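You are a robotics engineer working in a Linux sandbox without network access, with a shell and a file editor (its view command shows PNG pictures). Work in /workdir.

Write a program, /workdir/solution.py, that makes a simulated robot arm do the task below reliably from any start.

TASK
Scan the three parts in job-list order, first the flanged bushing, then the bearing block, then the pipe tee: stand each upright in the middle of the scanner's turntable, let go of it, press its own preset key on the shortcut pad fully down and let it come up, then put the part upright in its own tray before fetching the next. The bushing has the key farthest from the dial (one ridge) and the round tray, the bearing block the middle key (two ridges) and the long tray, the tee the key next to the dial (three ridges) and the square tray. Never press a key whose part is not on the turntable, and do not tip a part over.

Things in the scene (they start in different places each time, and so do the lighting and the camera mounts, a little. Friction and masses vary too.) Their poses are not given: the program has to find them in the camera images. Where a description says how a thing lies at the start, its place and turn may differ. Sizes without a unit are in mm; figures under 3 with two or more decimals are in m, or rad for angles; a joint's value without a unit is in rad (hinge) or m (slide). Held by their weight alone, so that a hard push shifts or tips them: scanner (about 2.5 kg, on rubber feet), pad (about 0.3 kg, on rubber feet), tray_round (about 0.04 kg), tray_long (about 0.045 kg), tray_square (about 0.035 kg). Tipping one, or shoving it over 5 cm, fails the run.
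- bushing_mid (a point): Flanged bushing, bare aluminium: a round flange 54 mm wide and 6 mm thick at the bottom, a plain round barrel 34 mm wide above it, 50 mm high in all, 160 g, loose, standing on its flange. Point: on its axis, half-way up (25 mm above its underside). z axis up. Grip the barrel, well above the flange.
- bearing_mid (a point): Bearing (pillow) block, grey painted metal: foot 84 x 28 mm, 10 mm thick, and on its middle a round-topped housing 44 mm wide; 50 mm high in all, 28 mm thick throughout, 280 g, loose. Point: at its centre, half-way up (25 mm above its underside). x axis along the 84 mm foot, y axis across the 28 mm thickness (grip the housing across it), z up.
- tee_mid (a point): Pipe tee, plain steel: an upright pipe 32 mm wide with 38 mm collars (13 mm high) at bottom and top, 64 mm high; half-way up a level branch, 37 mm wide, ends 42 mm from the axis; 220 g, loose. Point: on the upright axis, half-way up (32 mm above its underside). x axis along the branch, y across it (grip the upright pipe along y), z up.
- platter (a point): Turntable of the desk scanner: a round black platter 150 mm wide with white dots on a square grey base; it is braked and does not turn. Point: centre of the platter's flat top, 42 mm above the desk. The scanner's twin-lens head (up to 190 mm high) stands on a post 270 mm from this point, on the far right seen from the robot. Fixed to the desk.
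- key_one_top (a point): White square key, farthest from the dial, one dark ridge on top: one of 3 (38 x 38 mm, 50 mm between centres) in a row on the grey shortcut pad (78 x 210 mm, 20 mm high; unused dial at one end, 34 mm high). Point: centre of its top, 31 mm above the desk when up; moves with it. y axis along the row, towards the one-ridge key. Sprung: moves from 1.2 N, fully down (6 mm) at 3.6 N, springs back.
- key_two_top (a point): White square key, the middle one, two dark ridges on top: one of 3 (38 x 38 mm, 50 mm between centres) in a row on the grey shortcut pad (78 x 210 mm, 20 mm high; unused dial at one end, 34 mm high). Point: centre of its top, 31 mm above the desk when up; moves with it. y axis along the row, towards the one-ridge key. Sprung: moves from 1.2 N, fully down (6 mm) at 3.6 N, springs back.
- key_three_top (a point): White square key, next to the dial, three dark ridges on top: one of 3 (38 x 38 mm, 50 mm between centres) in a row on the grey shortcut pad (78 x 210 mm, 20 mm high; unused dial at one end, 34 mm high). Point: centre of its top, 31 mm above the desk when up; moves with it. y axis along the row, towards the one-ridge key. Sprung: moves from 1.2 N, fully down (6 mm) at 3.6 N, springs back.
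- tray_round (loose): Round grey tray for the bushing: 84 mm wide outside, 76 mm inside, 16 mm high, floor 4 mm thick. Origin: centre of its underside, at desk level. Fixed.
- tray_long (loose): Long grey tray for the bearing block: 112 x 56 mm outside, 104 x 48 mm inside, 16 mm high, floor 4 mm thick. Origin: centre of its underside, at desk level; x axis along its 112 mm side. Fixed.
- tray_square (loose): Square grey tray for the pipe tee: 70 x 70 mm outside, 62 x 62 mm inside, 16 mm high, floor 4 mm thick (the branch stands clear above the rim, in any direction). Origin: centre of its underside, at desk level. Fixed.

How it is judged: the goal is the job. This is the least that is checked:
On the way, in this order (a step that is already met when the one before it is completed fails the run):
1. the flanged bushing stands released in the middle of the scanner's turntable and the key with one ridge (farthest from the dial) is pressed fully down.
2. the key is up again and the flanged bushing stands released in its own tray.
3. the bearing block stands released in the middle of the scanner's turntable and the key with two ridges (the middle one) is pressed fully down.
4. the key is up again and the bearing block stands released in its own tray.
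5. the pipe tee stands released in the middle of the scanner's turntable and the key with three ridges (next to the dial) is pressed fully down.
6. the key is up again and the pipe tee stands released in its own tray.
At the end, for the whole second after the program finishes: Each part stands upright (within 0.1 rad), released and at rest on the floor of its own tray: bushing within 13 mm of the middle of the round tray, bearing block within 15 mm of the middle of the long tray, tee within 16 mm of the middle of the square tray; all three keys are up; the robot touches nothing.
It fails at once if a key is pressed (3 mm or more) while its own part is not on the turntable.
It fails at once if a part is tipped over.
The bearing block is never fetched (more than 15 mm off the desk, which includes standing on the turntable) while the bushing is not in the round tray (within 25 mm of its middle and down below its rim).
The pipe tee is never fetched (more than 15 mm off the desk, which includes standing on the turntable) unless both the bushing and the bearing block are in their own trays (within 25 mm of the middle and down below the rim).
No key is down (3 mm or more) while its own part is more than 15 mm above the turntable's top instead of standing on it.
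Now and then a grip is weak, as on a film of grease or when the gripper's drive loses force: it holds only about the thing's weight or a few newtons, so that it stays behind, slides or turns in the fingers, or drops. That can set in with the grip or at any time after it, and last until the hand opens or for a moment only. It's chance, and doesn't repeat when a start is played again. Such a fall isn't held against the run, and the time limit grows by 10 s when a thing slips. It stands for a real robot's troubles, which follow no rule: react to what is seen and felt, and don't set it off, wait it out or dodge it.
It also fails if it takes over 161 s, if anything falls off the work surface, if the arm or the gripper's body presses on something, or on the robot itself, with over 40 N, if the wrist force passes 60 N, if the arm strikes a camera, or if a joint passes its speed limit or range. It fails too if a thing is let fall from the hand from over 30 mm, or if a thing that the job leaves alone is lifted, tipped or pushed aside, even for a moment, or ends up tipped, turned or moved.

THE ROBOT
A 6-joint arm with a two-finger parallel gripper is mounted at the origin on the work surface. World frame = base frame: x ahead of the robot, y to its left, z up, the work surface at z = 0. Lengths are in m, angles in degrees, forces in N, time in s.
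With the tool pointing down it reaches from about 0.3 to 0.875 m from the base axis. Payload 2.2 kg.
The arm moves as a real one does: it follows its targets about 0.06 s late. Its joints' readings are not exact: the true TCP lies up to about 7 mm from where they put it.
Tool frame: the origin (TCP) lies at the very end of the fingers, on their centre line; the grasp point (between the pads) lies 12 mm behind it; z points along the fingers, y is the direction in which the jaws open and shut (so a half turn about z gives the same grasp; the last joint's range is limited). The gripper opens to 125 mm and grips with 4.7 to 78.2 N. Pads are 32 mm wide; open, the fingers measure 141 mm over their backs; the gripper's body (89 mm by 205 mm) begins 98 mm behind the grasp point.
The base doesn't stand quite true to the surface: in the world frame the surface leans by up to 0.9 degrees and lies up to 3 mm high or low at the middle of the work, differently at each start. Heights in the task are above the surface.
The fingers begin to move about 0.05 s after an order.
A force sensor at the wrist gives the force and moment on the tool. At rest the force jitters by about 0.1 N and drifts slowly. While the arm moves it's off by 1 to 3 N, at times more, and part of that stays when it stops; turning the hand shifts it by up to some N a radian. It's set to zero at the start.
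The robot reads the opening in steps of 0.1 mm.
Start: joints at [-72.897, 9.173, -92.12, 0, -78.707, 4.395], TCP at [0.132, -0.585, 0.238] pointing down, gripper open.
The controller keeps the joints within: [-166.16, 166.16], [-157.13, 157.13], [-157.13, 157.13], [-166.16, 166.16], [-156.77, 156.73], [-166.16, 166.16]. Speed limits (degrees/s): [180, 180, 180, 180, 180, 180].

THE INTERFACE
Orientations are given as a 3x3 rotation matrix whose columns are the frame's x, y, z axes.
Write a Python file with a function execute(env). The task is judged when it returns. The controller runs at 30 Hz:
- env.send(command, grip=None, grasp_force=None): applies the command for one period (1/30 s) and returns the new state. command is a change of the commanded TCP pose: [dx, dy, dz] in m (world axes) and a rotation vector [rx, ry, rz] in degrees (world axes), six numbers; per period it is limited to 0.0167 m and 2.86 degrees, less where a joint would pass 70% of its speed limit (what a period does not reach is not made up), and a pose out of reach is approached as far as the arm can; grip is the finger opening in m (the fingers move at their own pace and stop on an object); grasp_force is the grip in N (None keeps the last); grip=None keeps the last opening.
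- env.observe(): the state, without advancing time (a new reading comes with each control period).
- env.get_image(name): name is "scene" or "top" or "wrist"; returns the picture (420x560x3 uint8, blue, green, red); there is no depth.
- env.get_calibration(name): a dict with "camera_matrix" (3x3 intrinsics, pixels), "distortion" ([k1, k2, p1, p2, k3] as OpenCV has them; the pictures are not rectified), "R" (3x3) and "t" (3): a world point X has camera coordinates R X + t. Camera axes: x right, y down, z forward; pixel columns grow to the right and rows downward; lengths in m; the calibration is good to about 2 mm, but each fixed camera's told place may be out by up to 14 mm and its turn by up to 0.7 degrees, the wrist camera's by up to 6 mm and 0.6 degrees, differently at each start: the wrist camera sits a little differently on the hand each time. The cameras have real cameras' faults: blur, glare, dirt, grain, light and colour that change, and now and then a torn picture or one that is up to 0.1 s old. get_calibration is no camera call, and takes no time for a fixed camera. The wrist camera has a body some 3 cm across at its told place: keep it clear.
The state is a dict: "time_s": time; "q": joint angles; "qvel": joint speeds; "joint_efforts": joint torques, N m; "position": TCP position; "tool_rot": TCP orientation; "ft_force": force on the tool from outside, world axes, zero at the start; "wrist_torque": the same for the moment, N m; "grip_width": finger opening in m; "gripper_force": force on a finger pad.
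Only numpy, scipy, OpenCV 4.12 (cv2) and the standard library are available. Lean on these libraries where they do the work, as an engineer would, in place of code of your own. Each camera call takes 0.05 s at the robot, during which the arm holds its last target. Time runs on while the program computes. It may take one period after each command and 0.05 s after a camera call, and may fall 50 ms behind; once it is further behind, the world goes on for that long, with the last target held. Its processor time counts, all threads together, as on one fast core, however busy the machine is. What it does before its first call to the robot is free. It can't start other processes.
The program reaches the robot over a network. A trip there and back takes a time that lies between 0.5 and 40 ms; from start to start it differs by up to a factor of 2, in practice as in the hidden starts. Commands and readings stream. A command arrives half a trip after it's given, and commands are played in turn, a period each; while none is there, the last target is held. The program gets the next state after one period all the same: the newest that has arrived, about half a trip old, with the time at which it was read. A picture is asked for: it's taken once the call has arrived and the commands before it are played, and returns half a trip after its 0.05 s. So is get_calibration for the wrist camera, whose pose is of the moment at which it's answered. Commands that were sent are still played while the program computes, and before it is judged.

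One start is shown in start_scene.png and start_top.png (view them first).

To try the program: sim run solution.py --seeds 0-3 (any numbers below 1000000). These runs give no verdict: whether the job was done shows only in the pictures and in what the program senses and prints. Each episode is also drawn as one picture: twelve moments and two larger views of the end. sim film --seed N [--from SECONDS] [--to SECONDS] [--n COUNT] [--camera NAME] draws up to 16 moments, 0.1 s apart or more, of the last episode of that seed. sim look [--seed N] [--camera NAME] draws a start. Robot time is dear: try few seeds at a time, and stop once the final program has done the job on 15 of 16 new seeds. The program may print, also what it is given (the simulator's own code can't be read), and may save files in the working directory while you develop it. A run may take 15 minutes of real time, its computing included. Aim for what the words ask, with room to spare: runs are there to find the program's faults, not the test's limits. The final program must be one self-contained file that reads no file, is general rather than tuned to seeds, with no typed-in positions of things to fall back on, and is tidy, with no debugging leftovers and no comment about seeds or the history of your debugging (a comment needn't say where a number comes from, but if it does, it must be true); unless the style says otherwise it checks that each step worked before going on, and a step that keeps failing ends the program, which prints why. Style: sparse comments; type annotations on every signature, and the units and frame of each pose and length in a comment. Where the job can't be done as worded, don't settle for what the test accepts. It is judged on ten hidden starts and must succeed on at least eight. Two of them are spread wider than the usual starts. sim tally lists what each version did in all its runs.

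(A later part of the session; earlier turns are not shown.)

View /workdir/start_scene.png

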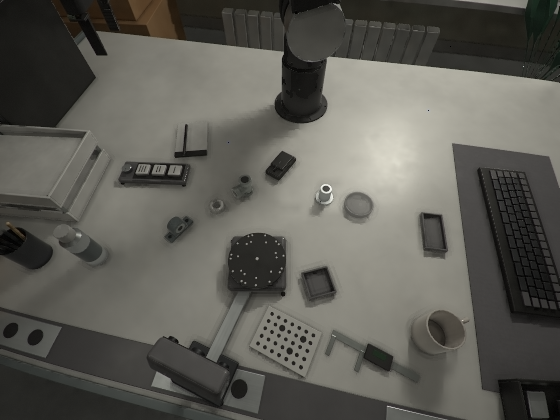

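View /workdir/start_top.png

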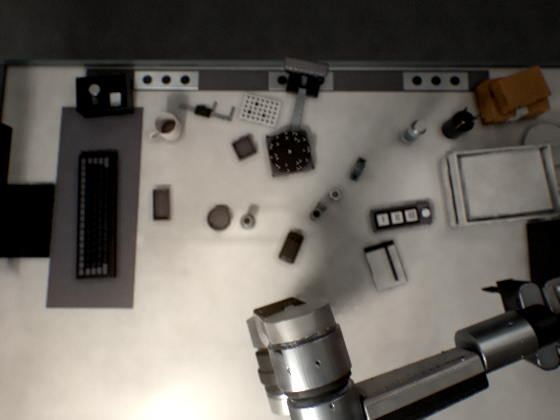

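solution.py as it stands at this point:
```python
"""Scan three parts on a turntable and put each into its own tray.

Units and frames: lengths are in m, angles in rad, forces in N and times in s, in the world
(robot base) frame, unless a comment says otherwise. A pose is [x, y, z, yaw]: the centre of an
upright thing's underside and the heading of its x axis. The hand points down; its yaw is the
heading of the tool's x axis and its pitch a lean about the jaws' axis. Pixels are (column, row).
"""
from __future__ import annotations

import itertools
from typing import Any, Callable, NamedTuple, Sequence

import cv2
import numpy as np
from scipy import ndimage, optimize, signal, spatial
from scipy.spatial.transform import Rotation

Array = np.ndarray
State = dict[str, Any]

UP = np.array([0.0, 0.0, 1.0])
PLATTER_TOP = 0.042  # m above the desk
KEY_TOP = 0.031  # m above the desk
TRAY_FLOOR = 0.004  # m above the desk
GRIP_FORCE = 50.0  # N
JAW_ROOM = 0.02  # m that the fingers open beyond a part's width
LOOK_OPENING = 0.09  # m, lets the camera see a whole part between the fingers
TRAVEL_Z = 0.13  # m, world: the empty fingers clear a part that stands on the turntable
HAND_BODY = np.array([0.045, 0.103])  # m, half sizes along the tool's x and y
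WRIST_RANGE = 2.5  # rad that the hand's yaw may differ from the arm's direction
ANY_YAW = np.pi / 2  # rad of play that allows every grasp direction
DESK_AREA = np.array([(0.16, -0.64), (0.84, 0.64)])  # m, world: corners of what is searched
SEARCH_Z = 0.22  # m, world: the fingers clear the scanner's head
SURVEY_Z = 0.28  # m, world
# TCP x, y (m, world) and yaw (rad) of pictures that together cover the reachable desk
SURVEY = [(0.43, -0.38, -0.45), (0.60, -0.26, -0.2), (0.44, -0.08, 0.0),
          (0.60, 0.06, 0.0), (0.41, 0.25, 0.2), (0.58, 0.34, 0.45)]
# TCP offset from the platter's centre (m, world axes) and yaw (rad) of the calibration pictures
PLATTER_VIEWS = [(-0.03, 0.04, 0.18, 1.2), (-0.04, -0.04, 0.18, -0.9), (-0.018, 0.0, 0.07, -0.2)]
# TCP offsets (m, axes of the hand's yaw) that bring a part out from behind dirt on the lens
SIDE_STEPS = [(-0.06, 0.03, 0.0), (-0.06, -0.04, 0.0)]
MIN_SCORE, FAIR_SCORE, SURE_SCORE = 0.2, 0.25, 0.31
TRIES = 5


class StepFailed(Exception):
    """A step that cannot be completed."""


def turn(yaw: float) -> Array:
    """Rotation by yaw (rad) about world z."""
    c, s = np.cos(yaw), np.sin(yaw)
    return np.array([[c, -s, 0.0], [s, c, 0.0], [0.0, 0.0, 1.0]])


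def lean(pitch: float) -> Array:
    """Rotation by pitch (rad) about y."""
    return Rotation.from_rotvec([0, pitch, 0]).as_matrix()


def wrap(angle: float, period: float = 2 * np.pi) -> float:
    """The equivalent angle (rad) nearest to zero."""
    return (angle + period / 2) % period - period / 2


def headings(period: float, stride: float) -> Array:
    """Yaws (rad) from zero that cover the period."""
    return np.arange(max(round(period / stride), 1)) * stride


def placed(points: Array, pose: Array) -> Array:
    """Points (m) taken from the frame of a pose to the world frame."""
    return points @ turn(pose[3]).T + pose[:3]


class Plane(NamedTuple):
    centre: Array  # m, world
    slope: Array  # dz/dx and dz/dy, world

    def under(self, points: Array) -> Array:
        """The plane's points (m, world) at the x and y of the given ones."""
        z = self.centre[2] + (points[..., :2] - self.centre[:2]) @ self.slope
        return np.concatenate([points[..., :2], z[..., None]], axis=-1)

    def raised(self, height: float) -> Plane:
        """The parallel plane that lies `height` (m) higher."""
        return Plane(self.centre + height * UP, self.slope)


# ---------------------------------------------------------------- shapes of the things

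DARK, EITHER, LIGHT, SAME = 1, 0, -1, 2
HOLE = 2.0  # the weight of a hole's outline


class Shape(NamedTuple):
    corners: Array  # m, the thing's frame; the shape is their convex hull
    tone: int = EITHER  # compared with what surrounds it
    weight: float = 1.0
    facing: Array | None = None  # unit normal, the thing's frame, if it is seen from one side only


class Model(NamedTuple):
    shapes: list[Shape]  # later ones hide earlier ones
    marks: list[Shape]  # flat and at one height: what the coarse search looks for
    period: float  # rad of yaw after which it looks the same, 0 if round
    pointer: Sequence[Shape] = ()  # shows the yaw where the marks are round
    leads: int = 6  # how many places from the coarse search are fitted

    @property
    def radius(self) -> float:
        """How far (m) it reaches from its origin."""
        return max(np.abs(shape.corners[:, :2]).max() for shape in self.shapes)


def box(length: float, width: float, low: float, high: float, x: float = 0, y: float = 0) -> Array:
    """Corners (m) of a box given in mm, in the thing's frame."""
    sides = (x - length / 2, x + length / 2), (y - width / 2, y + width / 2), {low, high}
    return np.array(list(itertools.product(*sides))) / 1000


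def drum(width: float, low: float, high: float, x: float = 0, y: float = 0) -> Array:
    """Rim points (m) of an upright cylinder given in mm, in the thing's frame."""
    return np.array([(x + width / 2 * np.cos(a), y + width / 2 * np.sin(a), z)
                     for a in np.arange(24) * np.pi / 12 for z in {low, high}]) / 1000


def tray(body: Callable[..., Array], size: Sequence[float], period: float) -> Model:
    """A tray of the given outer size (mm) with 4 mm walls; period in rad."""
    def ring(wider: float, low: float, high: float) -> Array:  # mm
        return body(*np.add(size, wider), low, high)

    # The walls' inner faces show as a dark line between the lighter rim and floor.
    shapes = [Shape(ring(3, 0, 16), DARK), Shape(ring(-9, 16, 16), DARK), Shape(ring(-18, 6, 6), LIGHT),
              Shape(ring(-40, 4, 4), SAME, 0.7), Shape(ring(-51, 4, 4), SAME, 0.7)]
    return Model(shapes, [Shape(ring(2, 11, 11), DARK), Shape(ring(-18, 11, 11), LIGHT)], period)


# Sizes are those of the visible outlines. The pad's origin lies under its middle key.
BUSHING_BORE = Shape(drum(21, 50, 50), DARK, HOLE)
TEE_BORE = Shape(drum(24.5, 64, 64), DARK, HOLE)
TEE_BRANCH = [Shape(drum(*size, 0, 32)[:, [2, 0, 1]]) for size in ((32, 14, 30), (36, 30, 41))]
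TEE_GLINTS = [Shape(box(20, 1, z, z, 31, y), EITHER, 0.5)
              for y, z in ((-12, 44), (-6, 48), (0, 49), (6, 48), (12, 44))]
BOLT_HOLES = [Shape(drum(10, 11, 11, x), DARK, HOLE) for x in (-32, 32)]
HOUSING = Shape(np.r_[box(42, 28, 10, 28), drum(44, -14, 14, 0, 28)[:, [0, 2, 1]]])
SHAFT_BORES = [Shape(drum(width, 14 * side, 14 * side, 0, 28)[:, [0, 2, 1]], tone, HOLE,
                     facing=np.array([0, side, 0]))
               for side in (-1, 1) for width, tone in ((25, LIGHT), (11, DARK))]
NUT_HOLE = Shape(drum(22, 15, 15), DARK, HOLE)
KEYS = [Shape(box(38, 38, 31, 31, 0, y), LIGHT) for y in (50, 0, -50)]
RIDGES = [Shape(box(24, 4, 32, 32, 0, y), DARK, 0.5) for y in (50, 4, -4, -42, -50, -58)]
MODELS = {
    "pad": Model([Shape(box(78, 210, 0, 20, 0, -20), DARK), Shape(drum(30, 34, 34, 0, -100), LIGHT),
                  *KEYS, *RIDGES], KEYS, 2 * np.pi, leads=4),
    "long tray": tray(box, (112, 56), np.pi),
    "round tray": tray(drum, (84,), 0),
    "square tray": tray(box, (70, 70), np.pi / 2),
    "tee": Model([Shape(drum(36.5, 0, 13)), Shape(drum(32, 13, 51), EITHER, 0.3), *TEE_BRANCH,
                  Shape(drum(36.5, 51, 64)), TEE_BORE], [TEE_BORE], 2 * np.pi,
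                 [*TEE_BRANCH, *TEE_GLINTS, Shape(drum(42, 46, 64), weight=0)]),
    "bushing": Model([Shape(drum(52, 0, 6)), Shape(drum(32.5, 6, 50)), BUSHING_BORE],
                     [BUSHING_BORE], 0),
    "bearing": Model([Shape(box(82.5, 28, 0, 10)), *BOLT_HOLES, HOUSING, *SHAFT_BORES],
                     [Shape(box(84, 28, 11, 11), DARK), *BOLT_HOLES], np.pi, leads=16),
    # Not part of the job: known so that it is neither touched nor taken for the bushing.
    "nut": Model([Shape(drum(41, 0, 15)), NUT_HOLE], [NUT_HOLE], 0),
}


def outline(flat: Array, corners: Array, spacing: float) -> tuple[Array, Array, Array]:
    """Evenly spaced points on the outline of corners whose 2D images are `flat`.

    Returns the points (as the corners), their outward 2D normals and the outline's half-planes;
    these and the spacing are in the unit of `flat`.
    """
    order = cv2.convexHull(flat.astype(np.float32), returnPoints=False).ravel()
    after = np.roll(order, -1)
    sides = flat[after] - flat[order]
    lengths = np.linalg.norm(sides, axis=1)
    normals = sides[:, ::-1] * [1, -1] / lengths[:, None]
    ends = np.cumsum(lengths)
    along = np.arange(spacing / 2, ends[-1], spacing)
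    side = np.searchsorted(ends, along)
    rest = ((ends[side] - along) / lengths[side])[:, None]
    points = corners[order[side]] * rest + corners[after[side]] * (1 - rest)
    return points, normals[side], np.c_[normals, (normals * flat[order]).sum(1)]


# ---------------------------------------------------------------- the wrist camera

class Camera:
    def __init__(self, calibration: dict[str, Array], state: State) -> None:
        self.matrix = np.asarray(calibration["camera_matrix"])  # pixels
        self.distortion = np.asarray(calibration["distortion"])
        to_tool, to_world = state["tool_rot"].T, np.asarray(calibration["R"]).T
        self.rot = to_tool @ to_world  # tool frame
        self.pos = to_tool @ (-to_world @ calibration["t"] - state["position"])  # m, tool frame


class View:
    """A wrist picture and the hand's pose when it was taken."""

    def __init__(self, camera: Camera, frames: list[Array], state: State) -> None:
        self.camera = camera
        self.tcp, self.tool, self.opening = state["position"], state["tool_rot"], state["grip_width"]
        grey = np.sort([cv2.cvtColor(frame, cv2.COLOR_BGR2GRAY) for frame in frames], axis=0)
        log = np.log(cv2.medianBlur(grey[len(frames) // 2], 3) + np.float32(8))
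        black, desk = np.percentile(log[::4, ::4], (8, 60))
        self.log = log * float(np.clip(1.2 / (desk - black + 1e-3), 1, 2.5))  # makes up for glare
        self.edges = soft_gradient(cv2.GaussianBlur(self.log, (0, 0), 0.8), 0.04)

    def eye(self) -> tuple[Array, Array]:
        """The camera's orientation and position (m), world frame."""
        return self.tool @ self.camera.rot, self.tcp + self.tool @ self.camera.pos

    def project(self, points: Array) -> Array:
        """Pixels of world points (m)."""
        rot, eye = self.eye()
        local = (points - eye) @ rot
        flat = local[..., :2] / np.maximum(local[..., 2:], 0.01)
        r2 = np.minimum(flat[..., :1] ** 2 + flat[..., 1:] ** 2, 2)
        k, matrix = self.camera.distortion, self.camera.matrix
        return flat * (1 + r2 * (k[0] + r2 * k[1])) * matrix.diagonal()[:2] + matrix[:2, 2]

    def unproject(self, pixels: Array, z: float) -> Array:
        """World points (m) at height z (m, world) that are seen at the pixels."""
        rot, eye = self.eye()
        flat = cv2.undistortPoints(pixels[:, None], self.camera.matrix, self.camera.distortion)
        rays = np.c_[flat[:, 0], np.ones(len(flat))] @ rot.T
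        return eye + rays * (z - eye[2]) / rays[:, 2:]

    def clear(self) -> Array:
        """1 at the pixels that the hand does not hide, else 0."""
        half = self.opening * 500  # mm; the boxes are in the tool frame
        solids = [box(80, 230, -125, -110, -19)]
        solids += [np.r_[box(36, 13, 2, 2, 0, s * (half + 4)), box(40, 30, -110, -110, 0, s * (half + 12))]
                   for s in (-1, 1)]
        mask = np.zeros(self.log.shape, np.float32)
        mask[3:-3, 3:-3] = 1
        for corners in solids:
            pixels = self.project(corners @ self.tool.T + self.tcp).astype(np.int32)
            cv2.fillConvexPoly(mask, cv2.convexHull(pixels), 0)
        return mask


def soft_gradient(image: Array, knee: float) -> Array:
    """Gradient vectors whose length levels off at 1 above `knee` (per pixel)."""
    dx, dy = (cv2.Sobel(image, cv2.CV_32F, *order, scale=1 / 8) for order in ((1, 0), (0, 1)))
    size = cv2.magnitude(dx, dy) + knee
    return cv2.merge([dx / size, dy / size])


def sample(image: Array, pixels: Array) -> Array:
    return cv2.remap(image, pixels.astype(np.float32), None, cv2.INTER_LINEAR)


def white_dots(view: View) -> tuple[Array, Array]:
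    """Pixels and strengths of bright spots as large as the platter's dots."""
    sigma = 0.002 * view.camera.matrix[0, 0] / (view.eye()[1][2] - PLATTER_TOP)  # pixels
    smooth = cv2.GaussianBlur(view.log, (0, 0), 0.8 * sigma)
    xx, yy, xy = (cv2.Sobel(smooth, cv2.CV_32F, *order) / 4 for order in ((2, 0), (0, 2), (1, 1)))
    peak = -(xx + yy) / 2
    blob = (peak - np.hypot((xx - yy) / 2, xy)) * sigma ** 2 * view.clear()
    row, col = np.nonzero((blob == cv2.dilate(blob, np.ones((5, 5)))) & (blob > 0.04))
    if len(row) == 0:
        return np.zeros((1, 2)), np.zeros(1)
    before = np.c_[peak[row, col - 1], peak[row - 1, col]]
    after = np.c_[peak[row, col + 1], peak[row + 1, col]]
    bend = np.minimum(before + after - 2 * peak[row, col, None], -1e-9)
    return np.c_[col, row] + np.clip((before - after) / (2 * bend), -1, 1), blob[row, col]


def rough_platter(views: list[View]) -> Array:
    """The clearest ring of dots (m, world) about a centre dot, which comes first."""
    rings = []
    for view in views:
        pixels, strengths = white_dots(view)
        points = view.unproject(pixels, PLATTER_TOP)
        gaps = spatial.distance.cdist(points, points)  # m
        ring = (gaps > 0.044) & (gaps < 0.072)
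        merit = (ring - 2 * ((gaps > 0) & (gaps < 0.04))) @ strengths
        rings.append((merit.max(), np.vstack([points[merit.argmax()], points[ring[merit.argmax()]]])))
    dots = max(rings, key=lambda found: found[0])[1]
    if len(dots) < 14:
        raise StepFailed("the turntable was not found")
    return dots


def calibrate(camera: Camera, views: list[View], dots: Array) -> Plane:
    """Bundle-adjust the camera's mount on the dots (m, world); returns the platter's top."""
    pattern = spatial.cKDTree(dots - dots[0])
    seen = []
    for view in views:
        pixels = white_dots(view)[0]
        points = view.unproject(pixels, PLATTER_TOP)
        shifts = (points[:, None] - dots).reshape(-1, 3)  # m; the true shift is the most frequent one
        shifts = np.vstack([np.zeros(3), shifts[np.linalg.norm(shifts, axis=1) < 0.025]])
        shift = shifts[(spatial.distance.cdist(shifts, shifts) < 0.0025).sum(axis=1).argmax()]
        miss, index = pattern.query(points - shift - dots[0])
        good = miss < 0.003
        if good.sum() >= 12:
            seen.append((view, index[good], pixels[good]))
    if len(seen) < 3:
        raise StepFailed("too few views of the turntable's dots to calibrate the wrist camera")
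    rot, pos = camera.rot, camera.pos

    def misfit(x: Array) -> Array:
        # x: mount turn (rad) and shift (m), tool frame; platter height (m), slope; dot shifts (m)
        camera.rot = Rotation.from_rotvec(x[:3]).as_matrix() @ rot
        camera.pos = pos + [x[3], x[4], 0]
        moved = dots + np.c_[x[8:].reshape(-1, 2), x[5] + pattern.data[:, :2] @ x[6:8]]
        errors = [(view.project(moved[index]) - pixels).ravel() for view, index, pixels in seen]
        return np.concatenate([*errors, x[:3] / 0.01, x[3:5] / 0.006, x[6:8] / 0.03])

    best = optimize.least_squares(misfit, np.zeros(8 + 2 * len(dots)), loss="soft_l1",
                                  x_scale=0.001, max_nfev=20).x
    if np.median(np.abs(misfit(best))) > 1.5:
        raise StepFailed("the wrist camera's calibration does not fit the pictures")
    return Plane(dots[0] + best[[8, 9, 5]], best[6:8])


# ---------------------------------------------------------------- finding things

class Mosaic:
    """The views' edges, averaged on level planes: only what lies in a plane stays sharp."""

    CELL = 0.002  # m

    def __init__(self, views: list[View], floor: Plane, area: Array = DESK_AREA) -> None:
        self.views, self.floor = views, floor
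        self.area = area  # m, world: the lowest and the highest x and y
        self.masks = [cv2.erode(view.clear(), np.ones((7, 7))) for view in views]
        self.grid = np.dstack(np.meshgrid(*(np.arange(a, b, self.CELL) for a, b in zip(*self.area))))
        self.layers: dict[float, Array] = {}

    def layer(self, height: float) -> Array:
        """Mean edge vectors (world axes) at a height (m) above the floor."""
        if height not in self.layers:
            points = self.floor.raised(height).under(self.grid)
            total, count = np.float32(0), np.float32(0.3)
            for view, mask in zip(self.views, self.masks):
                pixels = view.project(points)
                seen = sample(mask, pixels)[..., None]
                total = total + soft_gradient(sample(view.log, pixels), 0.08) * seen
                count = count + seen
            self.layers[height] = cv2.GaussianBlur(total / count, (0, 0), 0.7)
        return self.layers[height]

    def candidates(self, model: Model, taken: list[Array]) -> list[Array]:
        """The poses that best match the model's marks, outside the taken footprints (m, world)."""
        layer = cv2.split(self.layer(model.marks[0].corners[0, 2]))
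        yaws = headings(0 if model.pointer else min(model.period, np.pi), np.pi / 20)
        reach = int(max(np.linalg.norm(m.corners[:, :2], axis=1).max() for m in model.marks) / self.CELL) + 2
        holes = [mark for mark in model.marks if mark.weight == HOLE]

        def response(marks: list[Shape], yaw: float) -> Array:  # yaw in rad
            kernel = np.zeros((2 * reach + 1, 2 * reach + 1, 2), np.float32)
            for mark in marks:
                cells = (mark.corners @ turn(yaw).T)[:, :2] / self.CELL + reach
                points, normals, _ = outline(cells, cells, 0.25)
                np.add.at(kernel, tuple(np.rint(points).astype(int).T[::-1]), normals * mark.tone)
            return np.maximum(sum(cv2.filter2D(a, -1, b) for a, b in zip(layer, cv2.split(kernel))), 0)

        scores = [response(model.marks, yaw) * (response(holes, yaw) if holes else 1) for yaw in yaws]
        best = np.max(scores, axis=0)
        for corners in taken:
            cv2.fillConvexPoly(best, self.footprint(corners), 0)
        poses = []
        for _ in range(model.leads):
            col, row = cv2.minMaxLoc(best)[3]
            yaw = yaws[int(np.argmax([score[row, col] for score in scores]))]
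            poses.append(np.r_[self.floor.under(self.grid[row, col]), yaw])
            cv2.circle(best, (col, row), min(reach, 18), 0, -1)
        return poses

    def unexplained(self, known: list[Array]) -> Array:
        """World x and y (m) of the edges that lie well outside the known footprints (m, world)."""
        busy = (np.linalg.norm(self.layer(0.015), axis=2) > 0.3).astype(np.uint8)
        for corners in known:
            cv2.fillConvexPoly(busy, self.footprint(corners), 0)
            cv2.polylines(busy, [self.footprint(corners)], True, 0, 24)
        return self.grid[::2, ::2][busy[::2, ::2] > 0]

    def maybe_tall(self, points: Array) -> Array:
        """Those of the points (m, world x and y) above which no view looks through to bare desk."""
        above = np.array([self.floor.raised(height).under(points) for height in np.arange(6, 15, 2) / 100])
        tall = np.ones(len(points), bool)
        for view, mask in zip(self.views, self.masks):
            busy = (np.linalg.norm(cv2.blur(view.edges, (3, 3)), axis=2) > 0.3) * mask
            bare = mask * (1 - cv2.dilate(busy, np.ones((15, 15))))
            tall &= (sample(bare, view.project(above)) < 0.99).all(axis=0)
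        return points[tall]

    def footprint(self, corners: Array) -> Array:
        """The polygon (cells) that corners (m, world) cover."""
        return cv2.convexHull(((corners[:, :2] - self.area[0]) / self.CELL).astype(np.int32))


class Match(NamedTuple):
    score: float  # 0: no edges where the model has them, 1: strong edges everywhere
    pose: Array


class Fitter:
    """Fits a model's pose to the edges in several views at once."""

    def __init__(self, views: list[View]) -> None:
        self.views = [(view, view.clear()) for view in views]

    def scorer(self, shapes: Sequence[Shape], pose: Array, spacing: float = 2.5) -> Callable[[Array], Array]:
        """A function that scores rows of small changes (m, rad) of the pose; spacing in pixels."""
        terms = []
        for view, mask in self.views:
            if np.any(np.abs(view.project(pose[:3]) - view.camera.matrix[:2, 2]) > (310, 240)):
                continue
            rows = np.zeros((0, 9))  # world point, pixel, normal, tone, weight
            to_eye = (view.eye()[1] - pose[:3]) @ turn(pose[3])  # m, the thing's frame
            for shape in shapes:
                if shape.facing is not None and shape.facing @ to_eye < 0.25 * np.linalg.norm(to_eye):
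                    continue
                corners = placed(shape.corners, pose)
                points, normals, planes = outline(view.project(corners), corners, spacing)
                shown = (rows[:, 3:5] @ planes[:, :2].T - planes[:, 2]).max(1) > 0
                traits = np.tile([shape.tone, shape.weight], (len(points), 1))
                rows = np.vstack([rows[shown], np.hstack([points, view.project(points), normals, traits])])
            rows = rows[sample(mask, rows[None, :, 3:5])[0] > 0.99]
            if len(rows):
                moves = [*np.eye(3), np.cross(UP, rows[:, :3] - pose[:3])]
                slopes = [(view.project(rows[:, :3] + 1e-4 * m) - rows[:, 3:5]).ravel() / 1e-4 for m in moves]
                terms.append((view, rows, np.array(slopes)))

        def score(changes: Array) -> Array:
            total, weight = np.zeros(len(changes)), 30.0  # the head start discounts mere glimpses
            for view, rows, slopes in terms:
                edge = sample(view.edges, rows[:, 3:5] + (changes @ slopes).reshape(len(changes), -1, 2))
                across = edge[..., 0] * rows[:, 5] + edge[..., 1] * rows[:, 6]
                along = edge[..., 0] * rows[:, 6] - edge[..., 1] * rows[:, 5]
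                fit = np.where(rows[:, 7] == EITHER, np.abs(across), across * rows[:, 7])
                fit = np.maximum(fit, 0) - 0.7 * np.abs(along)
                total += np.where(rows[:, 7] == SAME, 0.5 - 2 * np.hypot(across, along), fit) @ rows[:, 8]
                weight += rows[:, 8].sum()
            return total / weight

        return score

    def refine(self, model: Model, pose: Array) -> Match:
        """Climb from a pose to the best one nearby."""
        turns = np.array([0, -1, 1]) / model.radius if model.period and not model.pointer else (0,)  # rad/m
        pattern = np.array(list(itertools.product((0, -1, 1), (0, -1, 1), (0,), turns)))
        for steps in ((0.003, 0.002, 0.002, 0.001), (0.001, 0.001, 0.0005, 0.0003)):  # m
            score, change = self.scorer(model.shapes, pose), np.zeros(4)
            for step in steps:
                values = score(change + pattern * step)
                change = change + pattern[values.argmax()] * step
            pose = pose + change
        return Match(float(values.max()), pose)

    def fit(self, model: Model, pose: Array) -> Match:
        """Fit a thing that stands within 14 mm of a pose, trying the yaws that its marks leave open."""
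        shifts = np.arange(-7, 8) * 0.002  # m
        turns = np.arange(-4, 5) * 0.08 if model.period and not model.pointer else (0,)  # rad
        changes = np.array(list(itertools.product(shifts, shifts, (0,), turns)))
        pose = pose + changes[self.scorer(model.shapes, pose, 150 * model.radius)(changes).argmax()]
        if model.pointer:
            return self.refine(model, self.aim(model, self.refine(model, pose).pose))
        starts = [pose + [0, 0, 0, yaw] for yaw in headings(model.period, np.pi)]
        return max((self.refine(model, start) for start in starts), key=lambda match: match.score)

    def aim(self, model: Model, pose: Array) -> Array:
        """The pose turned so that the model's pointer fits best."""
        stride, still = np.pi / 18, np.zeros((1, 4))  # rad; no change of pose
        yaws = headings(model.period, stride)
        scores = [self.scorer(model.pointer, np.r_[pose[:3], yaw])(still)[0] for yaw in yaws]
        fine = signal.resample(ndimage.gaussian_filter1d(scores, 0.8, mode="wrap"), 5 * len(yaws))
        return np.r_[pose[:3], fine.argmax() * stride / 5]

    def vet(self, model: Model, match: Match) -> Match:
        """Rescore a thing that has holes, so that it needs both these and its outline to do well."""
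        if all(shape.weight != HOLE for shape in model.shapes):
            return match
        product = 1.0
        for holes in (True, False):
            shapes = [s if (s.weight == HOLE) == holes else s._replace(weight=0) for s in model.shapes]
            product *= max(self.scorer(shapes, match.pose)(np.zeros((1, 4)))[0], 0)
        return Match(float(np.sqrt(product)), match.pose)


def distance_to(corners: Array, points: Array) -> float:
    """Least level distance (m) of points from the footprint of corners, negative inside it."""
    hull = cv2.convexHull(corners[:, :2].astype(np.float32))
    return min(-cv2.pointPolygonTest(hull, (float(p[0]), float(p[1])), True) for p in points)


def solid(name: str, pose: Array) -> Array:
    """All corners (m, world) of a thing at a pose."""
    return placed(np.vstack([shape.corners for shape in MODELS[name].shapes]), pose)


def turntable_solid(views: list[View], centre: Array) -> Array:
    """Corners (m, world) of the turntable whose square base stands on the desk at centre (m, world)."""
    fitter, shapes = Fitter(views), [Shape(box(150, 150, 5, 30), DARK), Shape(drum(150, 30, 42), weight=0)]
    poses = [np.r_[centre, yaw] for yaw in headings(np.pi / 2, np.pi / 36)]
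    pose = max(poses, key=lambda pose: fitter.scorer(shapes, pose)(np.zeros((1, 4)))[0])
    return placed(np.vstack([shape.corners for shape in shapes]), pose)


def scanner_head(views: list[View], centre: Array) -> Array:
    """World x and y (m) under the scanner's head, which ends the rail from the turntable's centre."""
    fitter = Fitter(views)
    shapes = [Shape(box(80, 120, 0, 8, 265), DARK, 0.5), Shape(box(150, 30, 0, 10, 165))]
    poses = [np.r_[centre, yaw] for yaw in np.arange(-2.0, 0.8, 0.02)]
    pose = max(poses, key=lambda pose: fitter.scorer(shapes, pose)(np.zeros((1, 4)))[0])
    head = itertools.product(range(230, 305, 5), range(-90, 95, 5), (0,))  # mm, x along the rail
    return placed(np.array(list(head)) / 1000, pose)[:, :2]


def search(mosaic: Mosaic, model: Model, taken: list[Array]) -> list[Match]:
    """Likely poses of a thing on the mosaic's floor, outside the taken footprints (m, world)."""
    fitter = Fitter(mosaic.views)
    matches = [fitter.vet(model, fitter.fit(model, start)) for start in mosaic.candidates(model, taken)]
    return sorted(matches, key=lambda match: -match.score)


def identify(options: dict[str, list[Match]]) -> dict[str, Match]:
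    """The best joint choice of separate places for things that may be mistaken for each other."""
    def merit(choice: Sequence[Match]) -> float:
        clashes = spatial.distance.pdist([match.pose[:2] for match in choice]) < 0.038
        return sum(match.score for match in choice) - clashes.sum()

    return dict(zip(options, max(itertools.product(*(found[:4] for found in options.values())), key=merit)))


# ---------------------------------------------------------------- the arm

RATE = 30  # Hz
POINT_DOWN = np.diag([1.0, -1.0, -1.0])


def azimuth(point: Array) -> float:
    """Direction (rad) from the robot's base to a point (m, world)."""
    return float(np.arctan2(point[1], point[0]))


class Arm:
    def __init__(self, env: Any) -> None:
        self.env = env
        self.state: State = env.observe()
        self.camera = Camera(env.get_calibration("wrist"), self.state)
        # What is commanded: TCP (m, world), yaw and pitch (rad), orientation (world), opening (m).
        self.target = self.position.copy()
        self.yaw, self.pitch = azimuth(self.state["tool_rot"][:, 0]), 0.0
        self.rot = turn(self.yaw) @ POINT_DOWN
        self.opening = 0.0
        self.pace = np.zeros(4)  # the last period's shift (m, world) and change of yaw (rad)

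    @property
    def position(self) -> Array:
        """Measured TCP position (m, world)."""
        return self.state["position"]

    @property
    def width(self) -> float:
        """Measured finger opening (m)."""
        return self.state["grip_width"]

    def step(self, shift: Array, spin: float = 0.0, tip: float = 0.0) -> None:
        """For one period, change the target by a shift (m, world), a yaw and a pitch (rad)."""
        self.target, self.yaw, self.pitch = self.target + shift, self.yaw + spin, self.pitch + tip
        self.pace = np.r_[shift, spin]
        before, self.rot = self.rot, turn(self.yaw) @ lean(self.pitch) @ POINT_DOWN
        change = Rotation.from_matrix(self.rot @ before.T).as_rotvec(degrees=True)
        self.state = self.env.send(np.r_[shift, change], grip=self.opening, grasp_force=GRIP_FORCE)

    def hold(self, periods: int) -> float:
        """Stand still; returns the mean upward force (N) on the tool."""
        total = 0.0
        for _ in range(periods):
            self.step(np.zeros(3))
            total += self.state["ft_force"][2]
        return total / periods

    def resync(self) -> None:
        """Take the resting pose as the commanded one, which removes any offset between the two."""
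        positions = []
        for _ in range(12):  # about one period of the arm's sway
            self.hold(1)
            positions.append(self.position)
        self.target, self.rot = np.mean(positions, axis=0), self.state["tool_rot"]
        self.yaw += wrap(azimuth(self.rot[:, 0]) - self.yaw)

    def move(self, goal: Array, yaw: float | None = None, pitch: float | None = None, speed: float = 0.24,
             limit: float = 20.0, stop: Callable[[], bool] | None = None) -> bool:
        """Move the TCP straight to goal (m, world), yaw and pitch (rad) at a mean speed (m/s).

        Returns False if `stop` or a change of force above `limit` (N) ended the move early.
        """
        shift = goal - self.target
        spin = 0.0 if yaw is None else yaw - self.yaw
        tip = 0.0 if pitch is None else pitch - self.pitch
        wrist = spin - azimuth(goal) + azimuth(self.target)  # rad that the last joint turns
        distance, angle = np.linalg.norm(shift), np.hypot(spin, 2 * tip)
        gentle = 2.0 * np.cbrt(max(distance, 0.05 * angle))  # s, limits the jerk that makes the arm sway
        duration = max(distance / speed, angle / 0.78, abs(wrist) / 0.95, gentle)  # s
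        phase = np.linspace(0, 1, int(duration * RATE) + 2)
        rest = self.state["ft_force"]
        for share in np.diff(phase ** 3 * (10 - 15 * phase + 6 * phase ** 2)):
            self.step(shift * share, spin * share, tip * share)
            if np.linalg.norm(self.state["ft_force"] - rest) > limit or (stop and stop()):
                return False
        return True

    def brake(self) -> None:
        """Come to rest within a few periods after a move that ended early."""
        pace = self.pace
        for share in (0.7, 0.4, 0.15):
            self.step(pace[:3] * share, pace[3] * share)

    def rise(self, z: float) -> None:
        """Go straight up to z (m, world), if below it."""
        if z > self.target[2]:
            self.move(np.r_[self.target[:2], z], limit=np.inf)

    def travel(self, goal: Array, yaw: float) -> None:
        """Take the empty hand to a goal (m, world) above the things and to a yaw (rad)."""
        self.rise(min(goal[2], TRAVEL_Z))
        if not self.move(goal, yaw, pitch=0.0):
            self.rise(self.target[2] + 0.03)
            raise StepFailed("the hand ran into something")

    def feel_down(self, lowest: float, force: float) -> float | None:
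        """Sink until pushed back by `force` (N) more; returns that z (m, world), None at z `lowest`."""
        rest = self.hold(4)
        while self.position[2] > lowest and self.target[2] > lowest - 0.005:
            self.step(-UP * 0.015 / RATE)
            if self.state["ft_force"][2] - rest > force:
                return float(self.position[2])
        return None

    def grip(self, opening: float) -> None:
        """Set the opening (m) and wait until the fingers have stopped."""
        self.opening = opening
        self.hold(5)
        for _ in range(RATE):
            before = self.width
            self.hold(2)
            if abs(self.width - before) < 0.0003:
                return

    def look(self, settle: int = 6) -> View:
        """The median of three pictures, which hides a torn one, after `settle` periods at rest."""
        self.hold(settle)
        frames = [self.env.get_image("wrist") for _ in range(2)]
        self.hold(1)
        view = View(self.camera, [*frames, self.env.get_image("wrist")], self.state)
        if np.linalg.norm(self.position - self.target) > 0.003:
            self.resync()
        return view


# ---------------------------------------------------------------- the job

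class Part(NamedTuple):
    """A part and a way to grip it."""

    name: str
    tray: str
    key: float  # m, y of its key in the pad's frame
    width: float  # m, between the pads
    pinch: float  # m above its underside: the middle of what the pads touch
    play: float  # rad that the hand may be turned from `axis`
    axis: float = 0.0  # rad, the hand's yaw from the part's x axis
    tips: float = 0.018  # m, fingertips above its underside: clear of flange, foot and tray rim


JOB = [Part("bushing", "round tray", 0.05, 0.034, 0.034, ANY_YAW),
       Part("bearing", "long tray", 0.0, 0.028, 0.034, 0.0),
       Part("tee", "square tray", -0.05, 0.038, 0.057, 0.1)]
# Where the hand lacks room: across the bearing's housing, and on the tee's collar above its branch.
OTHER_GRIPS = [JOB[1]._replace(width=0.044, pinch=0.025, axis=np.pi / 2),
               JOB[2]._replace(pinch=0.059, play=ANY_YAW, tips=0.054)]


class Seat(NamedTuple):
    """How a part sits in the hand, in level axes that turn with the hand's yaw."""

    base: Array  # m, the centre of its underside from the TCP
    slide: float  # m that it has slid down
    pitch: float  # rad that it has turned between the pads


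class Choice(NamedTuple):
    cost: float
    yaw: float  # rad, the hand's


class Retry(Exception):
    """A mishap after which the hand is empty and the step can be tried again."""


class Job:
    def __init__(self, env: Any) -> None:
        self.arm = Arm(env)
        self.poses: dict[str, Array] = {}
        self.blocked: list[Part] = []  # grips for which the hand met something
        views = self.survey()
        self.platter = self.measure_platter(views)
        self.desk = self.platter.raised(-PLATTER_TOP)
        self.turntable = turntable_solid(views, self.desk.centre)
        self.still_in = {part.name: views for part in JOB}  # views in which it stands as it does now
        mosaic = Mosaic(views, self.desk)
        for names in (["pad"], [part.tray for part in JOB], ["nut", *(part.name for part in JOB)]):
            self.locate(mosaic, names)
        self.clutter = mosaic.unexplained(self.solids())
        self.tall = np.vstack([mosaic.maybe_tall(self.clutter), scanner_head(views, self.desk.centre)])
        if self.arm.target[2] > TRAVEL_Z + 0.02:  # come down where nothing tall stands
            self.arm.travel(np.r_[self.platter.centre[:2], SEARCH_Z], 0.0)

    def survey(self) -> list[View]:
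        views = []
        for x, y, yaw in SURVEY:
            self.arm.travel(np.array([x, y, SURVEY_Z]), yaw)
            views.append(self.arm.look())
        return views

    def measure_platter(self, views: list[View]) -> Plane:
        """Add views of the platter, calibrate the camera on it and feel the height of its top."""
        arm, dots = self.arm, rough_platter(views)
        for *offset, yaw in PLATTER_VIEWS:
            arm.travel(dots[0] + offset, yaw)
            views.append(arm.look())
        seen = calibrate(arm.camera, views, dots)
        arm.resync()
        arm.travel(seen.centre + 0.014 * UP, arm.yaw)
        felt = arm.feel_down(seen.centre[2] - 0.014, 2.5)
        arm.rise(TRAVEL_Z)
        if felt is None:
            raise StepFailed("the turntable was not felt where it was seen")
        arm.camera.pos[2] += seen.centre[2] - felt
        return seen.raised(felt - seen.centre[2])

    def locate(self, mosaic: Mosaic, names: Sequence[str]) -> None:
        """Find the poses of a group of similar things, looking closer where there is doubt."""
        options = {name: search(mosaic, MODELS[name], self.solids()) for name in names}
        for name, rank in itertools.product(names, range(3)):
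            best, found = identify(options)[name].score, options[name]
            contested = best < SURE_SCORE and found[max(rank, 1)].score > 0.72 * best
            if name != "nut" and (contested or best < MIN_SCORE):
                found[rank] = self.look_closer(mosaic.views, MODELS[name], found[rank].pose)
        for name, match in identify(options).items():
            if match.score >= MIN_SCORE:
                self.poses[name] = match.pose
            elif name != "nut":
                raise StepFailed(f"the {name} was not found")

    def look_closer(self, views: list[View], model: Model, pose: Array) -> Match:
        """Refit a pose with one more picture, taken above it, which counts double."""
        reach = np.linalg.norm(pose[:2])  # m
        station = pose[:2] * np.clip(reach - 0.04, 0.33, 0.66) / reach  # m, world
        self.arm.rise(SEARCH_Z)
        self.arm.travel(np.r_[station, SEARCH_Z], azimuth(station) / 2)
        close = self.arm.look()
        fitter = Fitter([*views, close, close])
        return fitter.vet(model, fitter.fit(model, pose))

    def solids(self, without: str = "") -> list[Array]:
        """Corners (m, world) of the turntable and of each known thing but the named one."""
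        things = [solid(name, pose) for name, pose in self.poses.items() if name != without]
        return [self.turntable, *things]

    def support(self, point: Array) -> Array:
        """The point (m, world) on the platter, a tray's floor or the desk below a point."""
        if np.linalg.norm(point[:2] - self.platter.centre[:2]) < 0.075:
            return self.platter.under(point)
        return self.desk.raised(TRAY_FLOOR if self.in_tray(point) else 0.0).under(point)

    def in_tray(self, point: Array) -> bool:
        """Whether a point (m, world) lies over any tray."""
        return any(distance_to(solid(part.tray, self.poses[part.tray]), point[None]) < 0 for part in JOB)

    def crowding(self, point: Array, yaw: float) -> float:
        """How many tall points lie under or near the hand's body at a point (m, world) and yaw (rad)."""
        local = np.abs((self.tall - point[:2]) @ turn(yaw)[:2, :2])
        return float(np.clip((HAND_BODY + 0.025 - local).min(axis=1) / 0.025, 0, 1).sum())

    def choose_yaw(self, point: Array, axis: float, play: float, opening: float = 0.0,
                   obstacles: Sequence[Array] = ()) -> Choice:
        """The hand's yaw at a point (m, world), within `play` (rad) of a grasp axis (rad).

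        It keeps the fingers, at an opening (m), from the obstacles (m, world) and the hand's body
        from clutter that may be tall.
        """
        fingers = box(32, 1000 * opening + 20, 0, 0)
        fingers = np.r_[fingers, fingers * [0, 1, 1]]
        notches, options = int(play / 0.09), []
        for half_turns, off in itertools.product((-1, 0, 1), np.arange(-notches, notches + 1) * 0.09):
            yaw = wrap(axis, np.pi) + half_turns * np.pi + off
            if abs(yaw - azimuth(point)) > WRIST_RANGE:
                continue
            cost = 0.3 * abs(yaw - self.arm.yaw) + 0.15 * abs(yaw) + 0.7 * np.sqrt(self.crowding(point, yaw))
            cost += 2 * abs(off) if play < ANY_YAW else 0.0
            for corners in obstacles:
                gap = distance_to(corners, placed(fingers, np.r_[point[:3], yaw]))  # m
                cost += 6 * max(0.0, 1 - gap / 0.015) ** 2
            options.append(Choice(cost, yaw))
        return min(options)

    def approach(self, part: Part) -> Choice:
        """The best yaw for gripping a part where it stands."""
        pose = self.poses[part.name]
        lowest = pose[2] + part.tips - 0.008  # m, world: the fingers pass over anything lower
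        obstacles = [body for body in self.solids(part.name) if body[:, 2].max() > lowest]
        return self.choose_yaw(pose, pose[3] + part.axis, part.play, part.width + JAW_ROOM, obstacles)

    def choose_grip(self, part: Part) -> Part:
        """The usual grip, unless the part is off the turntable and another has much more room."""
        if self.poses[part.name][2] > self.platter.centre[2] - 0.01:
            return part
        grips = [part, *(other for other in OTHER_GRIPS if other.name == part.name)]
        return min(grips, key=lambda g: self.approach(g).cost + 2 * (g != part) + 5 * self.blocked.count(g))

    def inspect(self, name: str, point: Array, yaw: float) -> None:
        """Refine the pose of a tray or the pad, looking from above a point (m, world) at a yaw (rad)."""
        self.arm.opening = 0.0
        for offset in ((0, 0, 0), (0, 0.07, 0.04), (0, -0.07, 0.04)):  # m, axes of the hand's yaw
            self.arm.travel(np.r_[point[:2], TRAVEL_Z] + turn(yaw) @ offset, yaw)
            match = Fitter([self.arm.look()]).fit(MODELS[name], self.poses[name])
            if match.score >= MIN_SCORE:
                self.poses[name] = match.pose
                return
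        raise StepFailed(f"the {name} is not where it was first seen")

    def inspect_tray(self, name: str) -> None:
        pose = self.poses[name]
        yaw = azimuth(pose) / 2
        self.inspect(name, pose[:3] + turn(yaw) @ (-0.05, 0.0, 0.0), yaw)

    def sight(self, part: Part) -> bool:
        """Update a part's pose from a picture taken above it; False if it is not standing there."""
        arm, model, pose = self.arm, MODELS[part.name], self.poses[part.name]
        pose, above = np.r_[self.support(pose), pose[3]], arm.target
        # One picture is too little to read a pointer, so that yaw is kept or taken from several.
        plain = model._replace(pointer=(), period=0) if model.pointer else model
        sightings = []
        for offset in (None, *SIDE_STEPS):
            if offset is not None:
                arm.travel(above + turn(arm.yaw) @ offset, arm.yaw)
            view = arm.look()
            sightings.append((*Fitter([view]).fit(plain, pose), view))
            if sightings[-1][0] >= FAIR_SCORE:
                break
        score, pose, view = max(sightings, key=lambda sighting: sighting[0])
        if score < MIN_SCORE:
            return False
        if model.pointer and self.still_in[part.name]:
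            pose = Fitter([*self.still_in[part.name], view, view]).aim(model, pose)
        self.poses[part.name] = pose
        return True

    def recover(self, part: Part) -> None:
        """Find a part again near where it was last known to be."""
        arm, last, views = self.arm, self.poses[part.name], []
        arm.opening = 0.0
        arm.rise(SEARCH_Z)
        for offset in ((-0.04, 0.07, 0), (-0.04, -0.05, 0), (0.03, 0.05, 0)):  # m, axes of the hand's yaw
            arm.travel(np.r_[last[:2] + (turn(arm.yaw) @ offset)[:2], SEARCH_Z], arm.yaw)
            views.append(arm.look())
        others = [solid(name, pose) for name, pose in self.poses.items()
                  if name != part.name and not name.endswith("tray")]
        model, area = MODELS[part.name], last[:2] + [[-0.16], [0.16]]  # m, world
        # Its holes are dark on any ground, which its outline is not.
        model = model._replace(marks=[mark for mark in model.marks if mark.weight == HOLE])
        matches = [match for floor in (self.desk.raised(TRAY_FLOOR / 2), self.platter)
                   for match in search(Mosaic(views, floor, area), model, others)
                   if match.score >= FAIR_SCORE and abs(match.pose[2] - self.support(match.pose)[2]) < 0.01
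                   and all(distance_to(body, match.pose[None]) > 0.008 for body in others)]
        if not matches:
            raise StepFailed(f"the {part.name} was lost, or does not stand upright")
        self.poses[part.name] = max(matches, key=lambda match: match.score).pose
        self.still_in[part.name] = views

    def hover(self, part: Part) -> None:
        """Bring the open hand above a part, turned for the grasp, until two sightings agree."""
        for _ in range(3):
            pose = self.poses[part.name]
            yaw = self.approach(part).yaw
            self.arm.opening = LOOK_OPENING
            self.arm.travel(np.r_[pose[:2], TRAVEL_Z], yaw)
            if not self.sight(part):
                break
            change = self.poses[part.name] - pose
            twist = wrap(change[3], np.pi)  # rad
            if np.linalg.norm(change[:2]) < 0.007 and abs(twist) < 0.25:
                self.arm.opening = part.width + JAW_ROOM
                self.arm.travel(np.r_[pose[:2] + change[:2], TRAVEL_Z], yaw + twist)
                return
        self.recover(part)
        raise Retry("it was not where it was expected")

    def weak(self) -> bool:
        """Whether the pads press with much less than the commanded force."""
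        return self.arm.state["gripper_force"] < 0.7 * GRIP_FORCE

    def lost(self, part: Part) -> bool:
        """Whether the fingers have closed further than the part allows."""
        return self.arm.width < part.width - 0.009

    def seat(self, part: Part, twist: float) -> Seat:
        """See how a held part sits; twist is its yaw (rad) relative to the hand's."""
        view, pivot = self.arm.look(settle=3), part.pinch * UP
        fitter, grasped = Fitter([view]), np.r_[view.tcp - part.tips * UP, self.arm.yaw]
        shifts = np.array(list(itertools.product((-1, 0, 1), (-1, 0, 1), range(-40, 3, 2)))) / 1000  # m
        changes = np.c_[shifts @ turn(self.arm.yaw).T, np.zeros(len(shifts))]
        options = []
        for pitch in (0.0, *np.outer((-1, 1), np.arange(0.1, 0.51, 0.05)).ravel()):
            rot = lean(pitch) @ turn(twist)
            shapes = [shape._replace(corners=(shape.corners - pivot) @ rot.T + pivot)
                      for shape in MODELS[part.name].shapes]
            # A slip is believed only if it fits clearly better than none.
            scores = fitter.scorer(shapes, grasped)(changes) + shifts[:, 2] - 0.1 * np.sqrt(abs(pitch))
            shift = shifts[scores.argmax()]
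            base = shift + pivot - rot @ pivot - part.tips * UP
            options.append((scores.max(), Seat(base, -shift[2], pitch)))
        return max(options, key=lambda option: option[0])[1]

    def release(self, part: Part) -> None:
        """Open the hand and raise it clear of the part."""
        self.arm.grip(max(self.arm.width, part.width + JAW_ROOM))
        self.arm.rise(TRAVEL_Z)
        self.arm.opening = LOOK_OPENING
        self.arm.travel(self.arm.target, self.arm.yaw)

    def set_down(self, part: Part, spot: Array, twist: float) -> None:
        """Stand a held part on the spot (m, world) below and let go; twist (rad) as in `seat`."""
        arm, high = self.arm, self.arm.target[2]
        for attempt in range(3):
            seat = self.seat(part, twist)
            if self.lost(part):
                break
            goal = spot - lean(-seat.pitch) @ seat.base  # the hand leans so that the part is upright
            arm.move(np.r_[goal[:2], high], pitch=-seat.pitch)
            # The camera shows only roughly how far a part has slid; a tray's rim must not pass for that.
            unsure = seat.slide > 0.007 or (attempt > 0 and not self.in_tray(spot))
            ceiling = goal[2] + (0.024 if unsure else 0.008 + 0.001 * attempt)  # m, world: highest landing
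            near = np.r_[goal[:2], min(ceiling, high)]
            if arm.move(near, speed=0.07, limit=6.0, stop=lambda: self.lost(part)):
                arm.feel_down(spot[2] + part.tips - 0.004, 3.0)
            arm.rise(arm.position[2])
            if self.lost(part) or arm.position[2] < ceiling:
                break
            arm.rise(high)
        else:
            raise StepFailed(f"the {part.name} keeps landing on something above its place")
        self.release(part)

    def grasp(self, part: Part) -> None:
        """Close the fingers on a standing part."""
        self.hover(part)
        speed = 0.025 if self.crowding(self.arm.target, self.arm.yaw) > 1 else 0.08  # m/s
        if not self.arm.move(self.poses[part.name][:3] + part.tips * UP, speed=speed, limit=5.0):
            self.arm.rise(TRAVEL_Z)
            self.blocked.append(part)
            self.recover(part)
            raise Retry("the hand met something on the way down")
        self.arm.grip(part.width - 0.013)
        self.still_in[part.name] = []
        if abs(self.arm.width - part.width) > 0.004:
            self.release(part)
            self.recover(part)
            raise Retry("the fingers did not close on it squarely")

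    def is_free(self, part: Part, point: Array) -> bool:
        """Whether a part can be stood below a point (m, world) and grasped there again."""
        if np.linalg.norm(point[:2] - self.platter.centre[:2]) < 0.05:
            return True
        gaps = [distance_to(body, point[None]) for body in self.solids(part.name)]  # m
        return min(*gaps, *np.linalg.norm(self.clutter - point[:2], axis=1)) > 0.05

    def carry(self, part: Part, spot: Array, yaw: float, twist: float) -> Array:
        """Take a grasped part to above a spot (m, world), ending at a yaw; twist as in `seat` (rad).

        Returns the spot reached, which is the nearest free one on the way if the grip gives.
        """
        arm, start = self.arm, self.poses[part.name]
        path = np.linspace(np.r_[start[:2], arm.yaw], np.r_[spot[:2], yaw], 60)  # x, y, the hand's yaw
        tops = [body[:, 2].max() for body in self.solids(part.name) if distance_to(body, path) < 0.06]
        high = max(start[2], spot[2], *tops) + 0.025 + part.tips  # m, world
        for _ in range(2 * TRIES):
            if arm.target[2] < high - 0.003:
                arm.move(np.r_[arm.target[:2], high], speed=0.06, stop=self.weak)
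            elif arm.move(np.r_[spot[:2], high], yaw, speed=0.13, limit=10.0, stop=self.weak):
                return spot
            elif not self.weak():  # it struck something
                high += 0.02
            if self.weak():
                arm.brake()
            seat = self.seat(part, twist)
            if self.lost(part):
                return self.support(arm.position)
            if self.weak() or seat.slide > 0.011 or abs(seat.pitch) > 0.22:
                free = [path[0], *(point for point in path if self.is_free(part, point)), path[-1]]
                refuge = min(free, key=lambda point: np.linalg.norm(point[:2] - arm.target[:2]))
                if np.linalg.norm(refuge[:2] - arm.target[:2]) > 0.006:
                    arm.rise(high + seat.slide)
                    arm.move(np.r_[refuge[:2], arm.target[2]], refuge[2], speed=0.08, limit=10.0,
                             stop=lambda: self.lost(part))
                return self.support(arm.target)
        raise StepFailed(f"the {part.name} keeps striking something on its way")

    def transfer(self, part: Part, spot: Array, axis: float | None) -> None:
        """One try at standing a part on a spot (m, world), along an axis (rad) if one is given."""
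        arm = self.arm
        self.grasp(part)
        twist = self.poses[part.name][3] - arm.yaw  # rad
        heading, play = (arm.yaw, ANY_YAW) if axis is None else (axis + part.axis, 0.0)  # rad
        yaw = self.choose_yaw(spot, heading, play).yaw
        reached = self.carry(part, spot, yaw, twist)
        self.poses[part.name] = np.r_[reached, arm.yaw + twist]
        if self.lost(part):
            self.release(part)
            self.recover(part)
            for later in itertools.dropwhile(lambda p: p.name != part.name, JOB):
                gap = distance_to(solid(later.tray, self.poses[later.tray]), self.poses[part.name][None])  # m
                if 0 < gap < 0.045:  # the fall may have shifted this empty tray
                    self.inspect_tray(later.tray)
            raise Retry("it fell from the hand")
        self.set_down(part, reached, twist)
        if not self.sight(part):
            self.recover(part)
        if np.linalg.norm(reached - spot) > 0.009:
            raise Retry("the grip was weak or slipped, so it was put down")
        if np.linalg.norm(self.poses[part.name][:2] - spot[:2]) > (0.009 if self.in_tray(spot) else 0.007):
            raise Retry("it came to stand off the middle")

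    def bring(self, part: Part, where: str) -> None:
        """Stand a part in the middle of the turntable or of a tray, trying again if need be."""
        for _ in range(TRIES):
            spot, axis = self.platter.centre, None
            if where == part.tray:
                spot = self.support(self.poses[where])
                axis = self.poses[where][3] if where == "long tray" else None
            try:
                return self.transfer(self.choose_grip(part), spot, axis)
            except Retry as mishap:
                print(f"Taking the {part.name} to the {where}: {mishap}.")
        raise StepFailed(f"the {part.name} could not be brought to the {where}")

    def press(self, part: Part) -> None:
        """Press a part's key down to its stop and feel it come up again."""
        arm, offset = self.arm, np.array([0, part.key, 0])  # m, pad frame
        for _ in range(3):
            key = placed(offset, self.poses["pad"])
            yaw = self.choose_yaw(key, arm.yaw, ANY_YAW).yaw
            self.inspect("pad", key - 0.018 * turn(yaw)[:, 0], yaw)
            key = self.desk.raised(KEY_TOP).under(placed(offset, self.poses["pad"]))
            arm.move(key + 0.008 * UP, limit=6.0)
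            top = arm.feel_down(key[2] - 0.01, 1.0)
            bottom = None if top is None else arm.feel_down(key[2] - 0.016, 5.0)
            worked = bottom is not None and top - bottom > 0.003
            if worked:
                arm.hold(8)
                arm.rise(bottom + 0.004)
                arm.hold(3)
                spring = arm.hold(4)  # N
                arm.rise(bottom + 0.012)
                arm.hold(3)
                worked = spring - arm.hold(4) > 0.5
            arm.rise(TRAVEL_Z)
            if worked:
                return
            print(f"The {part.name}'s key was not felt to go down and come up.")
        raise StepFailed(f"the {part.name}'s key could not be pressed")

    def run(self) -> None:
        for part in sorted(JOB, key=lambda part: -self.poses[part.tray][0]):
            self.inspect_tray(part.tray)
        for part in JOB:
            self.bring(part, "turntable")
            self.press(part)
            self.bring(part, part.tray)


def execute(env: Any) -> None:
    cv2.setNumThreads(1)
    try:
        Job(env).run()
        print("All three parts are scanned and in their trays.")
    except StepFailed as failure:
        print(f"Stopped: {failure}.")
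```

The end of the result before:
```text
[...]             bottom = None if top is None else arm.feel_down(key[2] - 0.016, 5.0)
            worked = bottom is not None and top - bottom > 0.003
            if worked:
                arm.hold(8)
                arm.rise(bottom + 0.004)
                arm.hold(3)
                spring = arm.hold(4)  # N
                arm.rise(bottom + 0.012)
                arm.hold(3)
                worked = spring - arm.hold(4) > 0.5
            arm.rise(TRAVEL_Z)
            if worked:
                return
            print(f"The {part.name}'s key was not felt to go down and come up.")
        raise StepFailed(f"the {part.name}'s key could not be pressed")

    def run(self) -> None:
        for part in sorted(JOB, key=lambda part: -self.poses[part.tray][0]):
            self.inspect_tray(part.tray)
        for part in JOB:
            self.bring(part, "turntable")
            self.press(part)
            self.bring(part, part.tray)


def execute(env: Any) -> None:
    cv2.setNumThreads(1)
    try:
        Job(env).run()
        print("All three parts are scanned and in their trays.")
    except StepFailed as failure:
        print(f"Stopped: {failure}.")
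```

```bash
cd /workdir && python3 - <<'E'
s=open('solution.py').read()
a='''"""World x and y (m) under the scanner's head, which ends the rail from the turntable's centre."""'''
b='''"""World x and y (m) under the scanner's head, at the end of the rail from centre (m, world)."""'''
assert a in s
open('solution.py','w').write(s.replace(a,b))
E
cp solution.py dev/v6.py; sim run solution.py --seeds 400-407
```

```text
seed 400: ran (121.46 s, 6.19 s of it while the program computed)
  peaks (forces smoothed over 0.04 s; joint_speed as a share of its limit): {'wrist_N': 17.61, 'joint_speed': 0.49}
  printed:
    All three parts are scanned and in their trays.
seed 401: ran (120.82 s, 5.98 s of it while the program computed)
  peaks (forces smoothed over 0.04 s; joint_speed as a share of its limit): {'wrist_N': 15.2, 'joint_speed': 0.5}
  printed:
    All three parts are scanned and in their trays.
seed 402: ran (123.1 s, 6.47 s of it while the program computed)
  peaks (forces smoothed over 0.04 s; joint_speed as a share of its limit): {'wrist_N': 14.95, 'joint_speed': 0.52}
  printed:
    All three parts are scanned and in their trays.
seed 403: ran (131.29 s, 6.73 s of it while the program computed)
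  peaks (forces smoothed over 0.04 s; joint_speed as a share of its limit): {'wrist_N': 15.66, 'joint_speed': 0.59}
  printed:
    Taking the bearing to the turntable: the grip was weak or slipped, so it was put down.
    All three parts are scanned and in their trays.
seed 404: ran (127.98 s, 6.07 s of it while the program computed)
  peaks (forces smoothed over 0.04 s; joint_speed as a share of its limit): {'wrist_N': 15.42, 'joint_speed': 0.55}
  printed:
    All three parts are scanned and in their trays.
seed 405: ran (122.94 s, 6.32 s of it while the program computed)
  peaks (forces smoothed over 0.04 s; joint_speed as a share of its limit): {'wrist_N': 16.28, 'joint_speed': 0.57}
  printed:
    All three parts are scanned and in their trays.
seed 406: ran (125.82 s, 6.73 s of it while the program computed)
  peaks (forces smoothed over 0.04 s; joint_speed as a share of its limit): {'wrist_N': 16.82, 'joint_speed': 0.58}
  printed:
    All three parts are scanned and in their trays.
seed 407: ran (127.87 s, 6.14 s of it while the program computed)
  peaks (forces smoothed over 0.04 s; joint_speed as a share of its limit): {'wrist_N': 15.04, 'joint_speed': 0.54}
  printed:
    Taking the bushing to the round tray: the grip was weak or slipped, so it was put down.
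    All three parts are scanned and in their trays.
seed 400 drawn, picture: /workdir/pics/film_94_400.png
seed 401 drawn, picture: /workdir/pics/film_94_401.png
seed 402 drawn, picture: /workdir/pics/film_94_402.png
seed 403 drawn, picture: /workdir/pics/film_94_403.png
seed 404 drawn, picture: /workdir/pics/film_94_404.png
seed 405 drawn, picture: /workdir/pics/film_94_405.png
seed 406 drawn, picture: /workdir/pics/film_94_406.png
seed 407 drawn, picture: /workdir/pics/film_94_407.png
8 run
```

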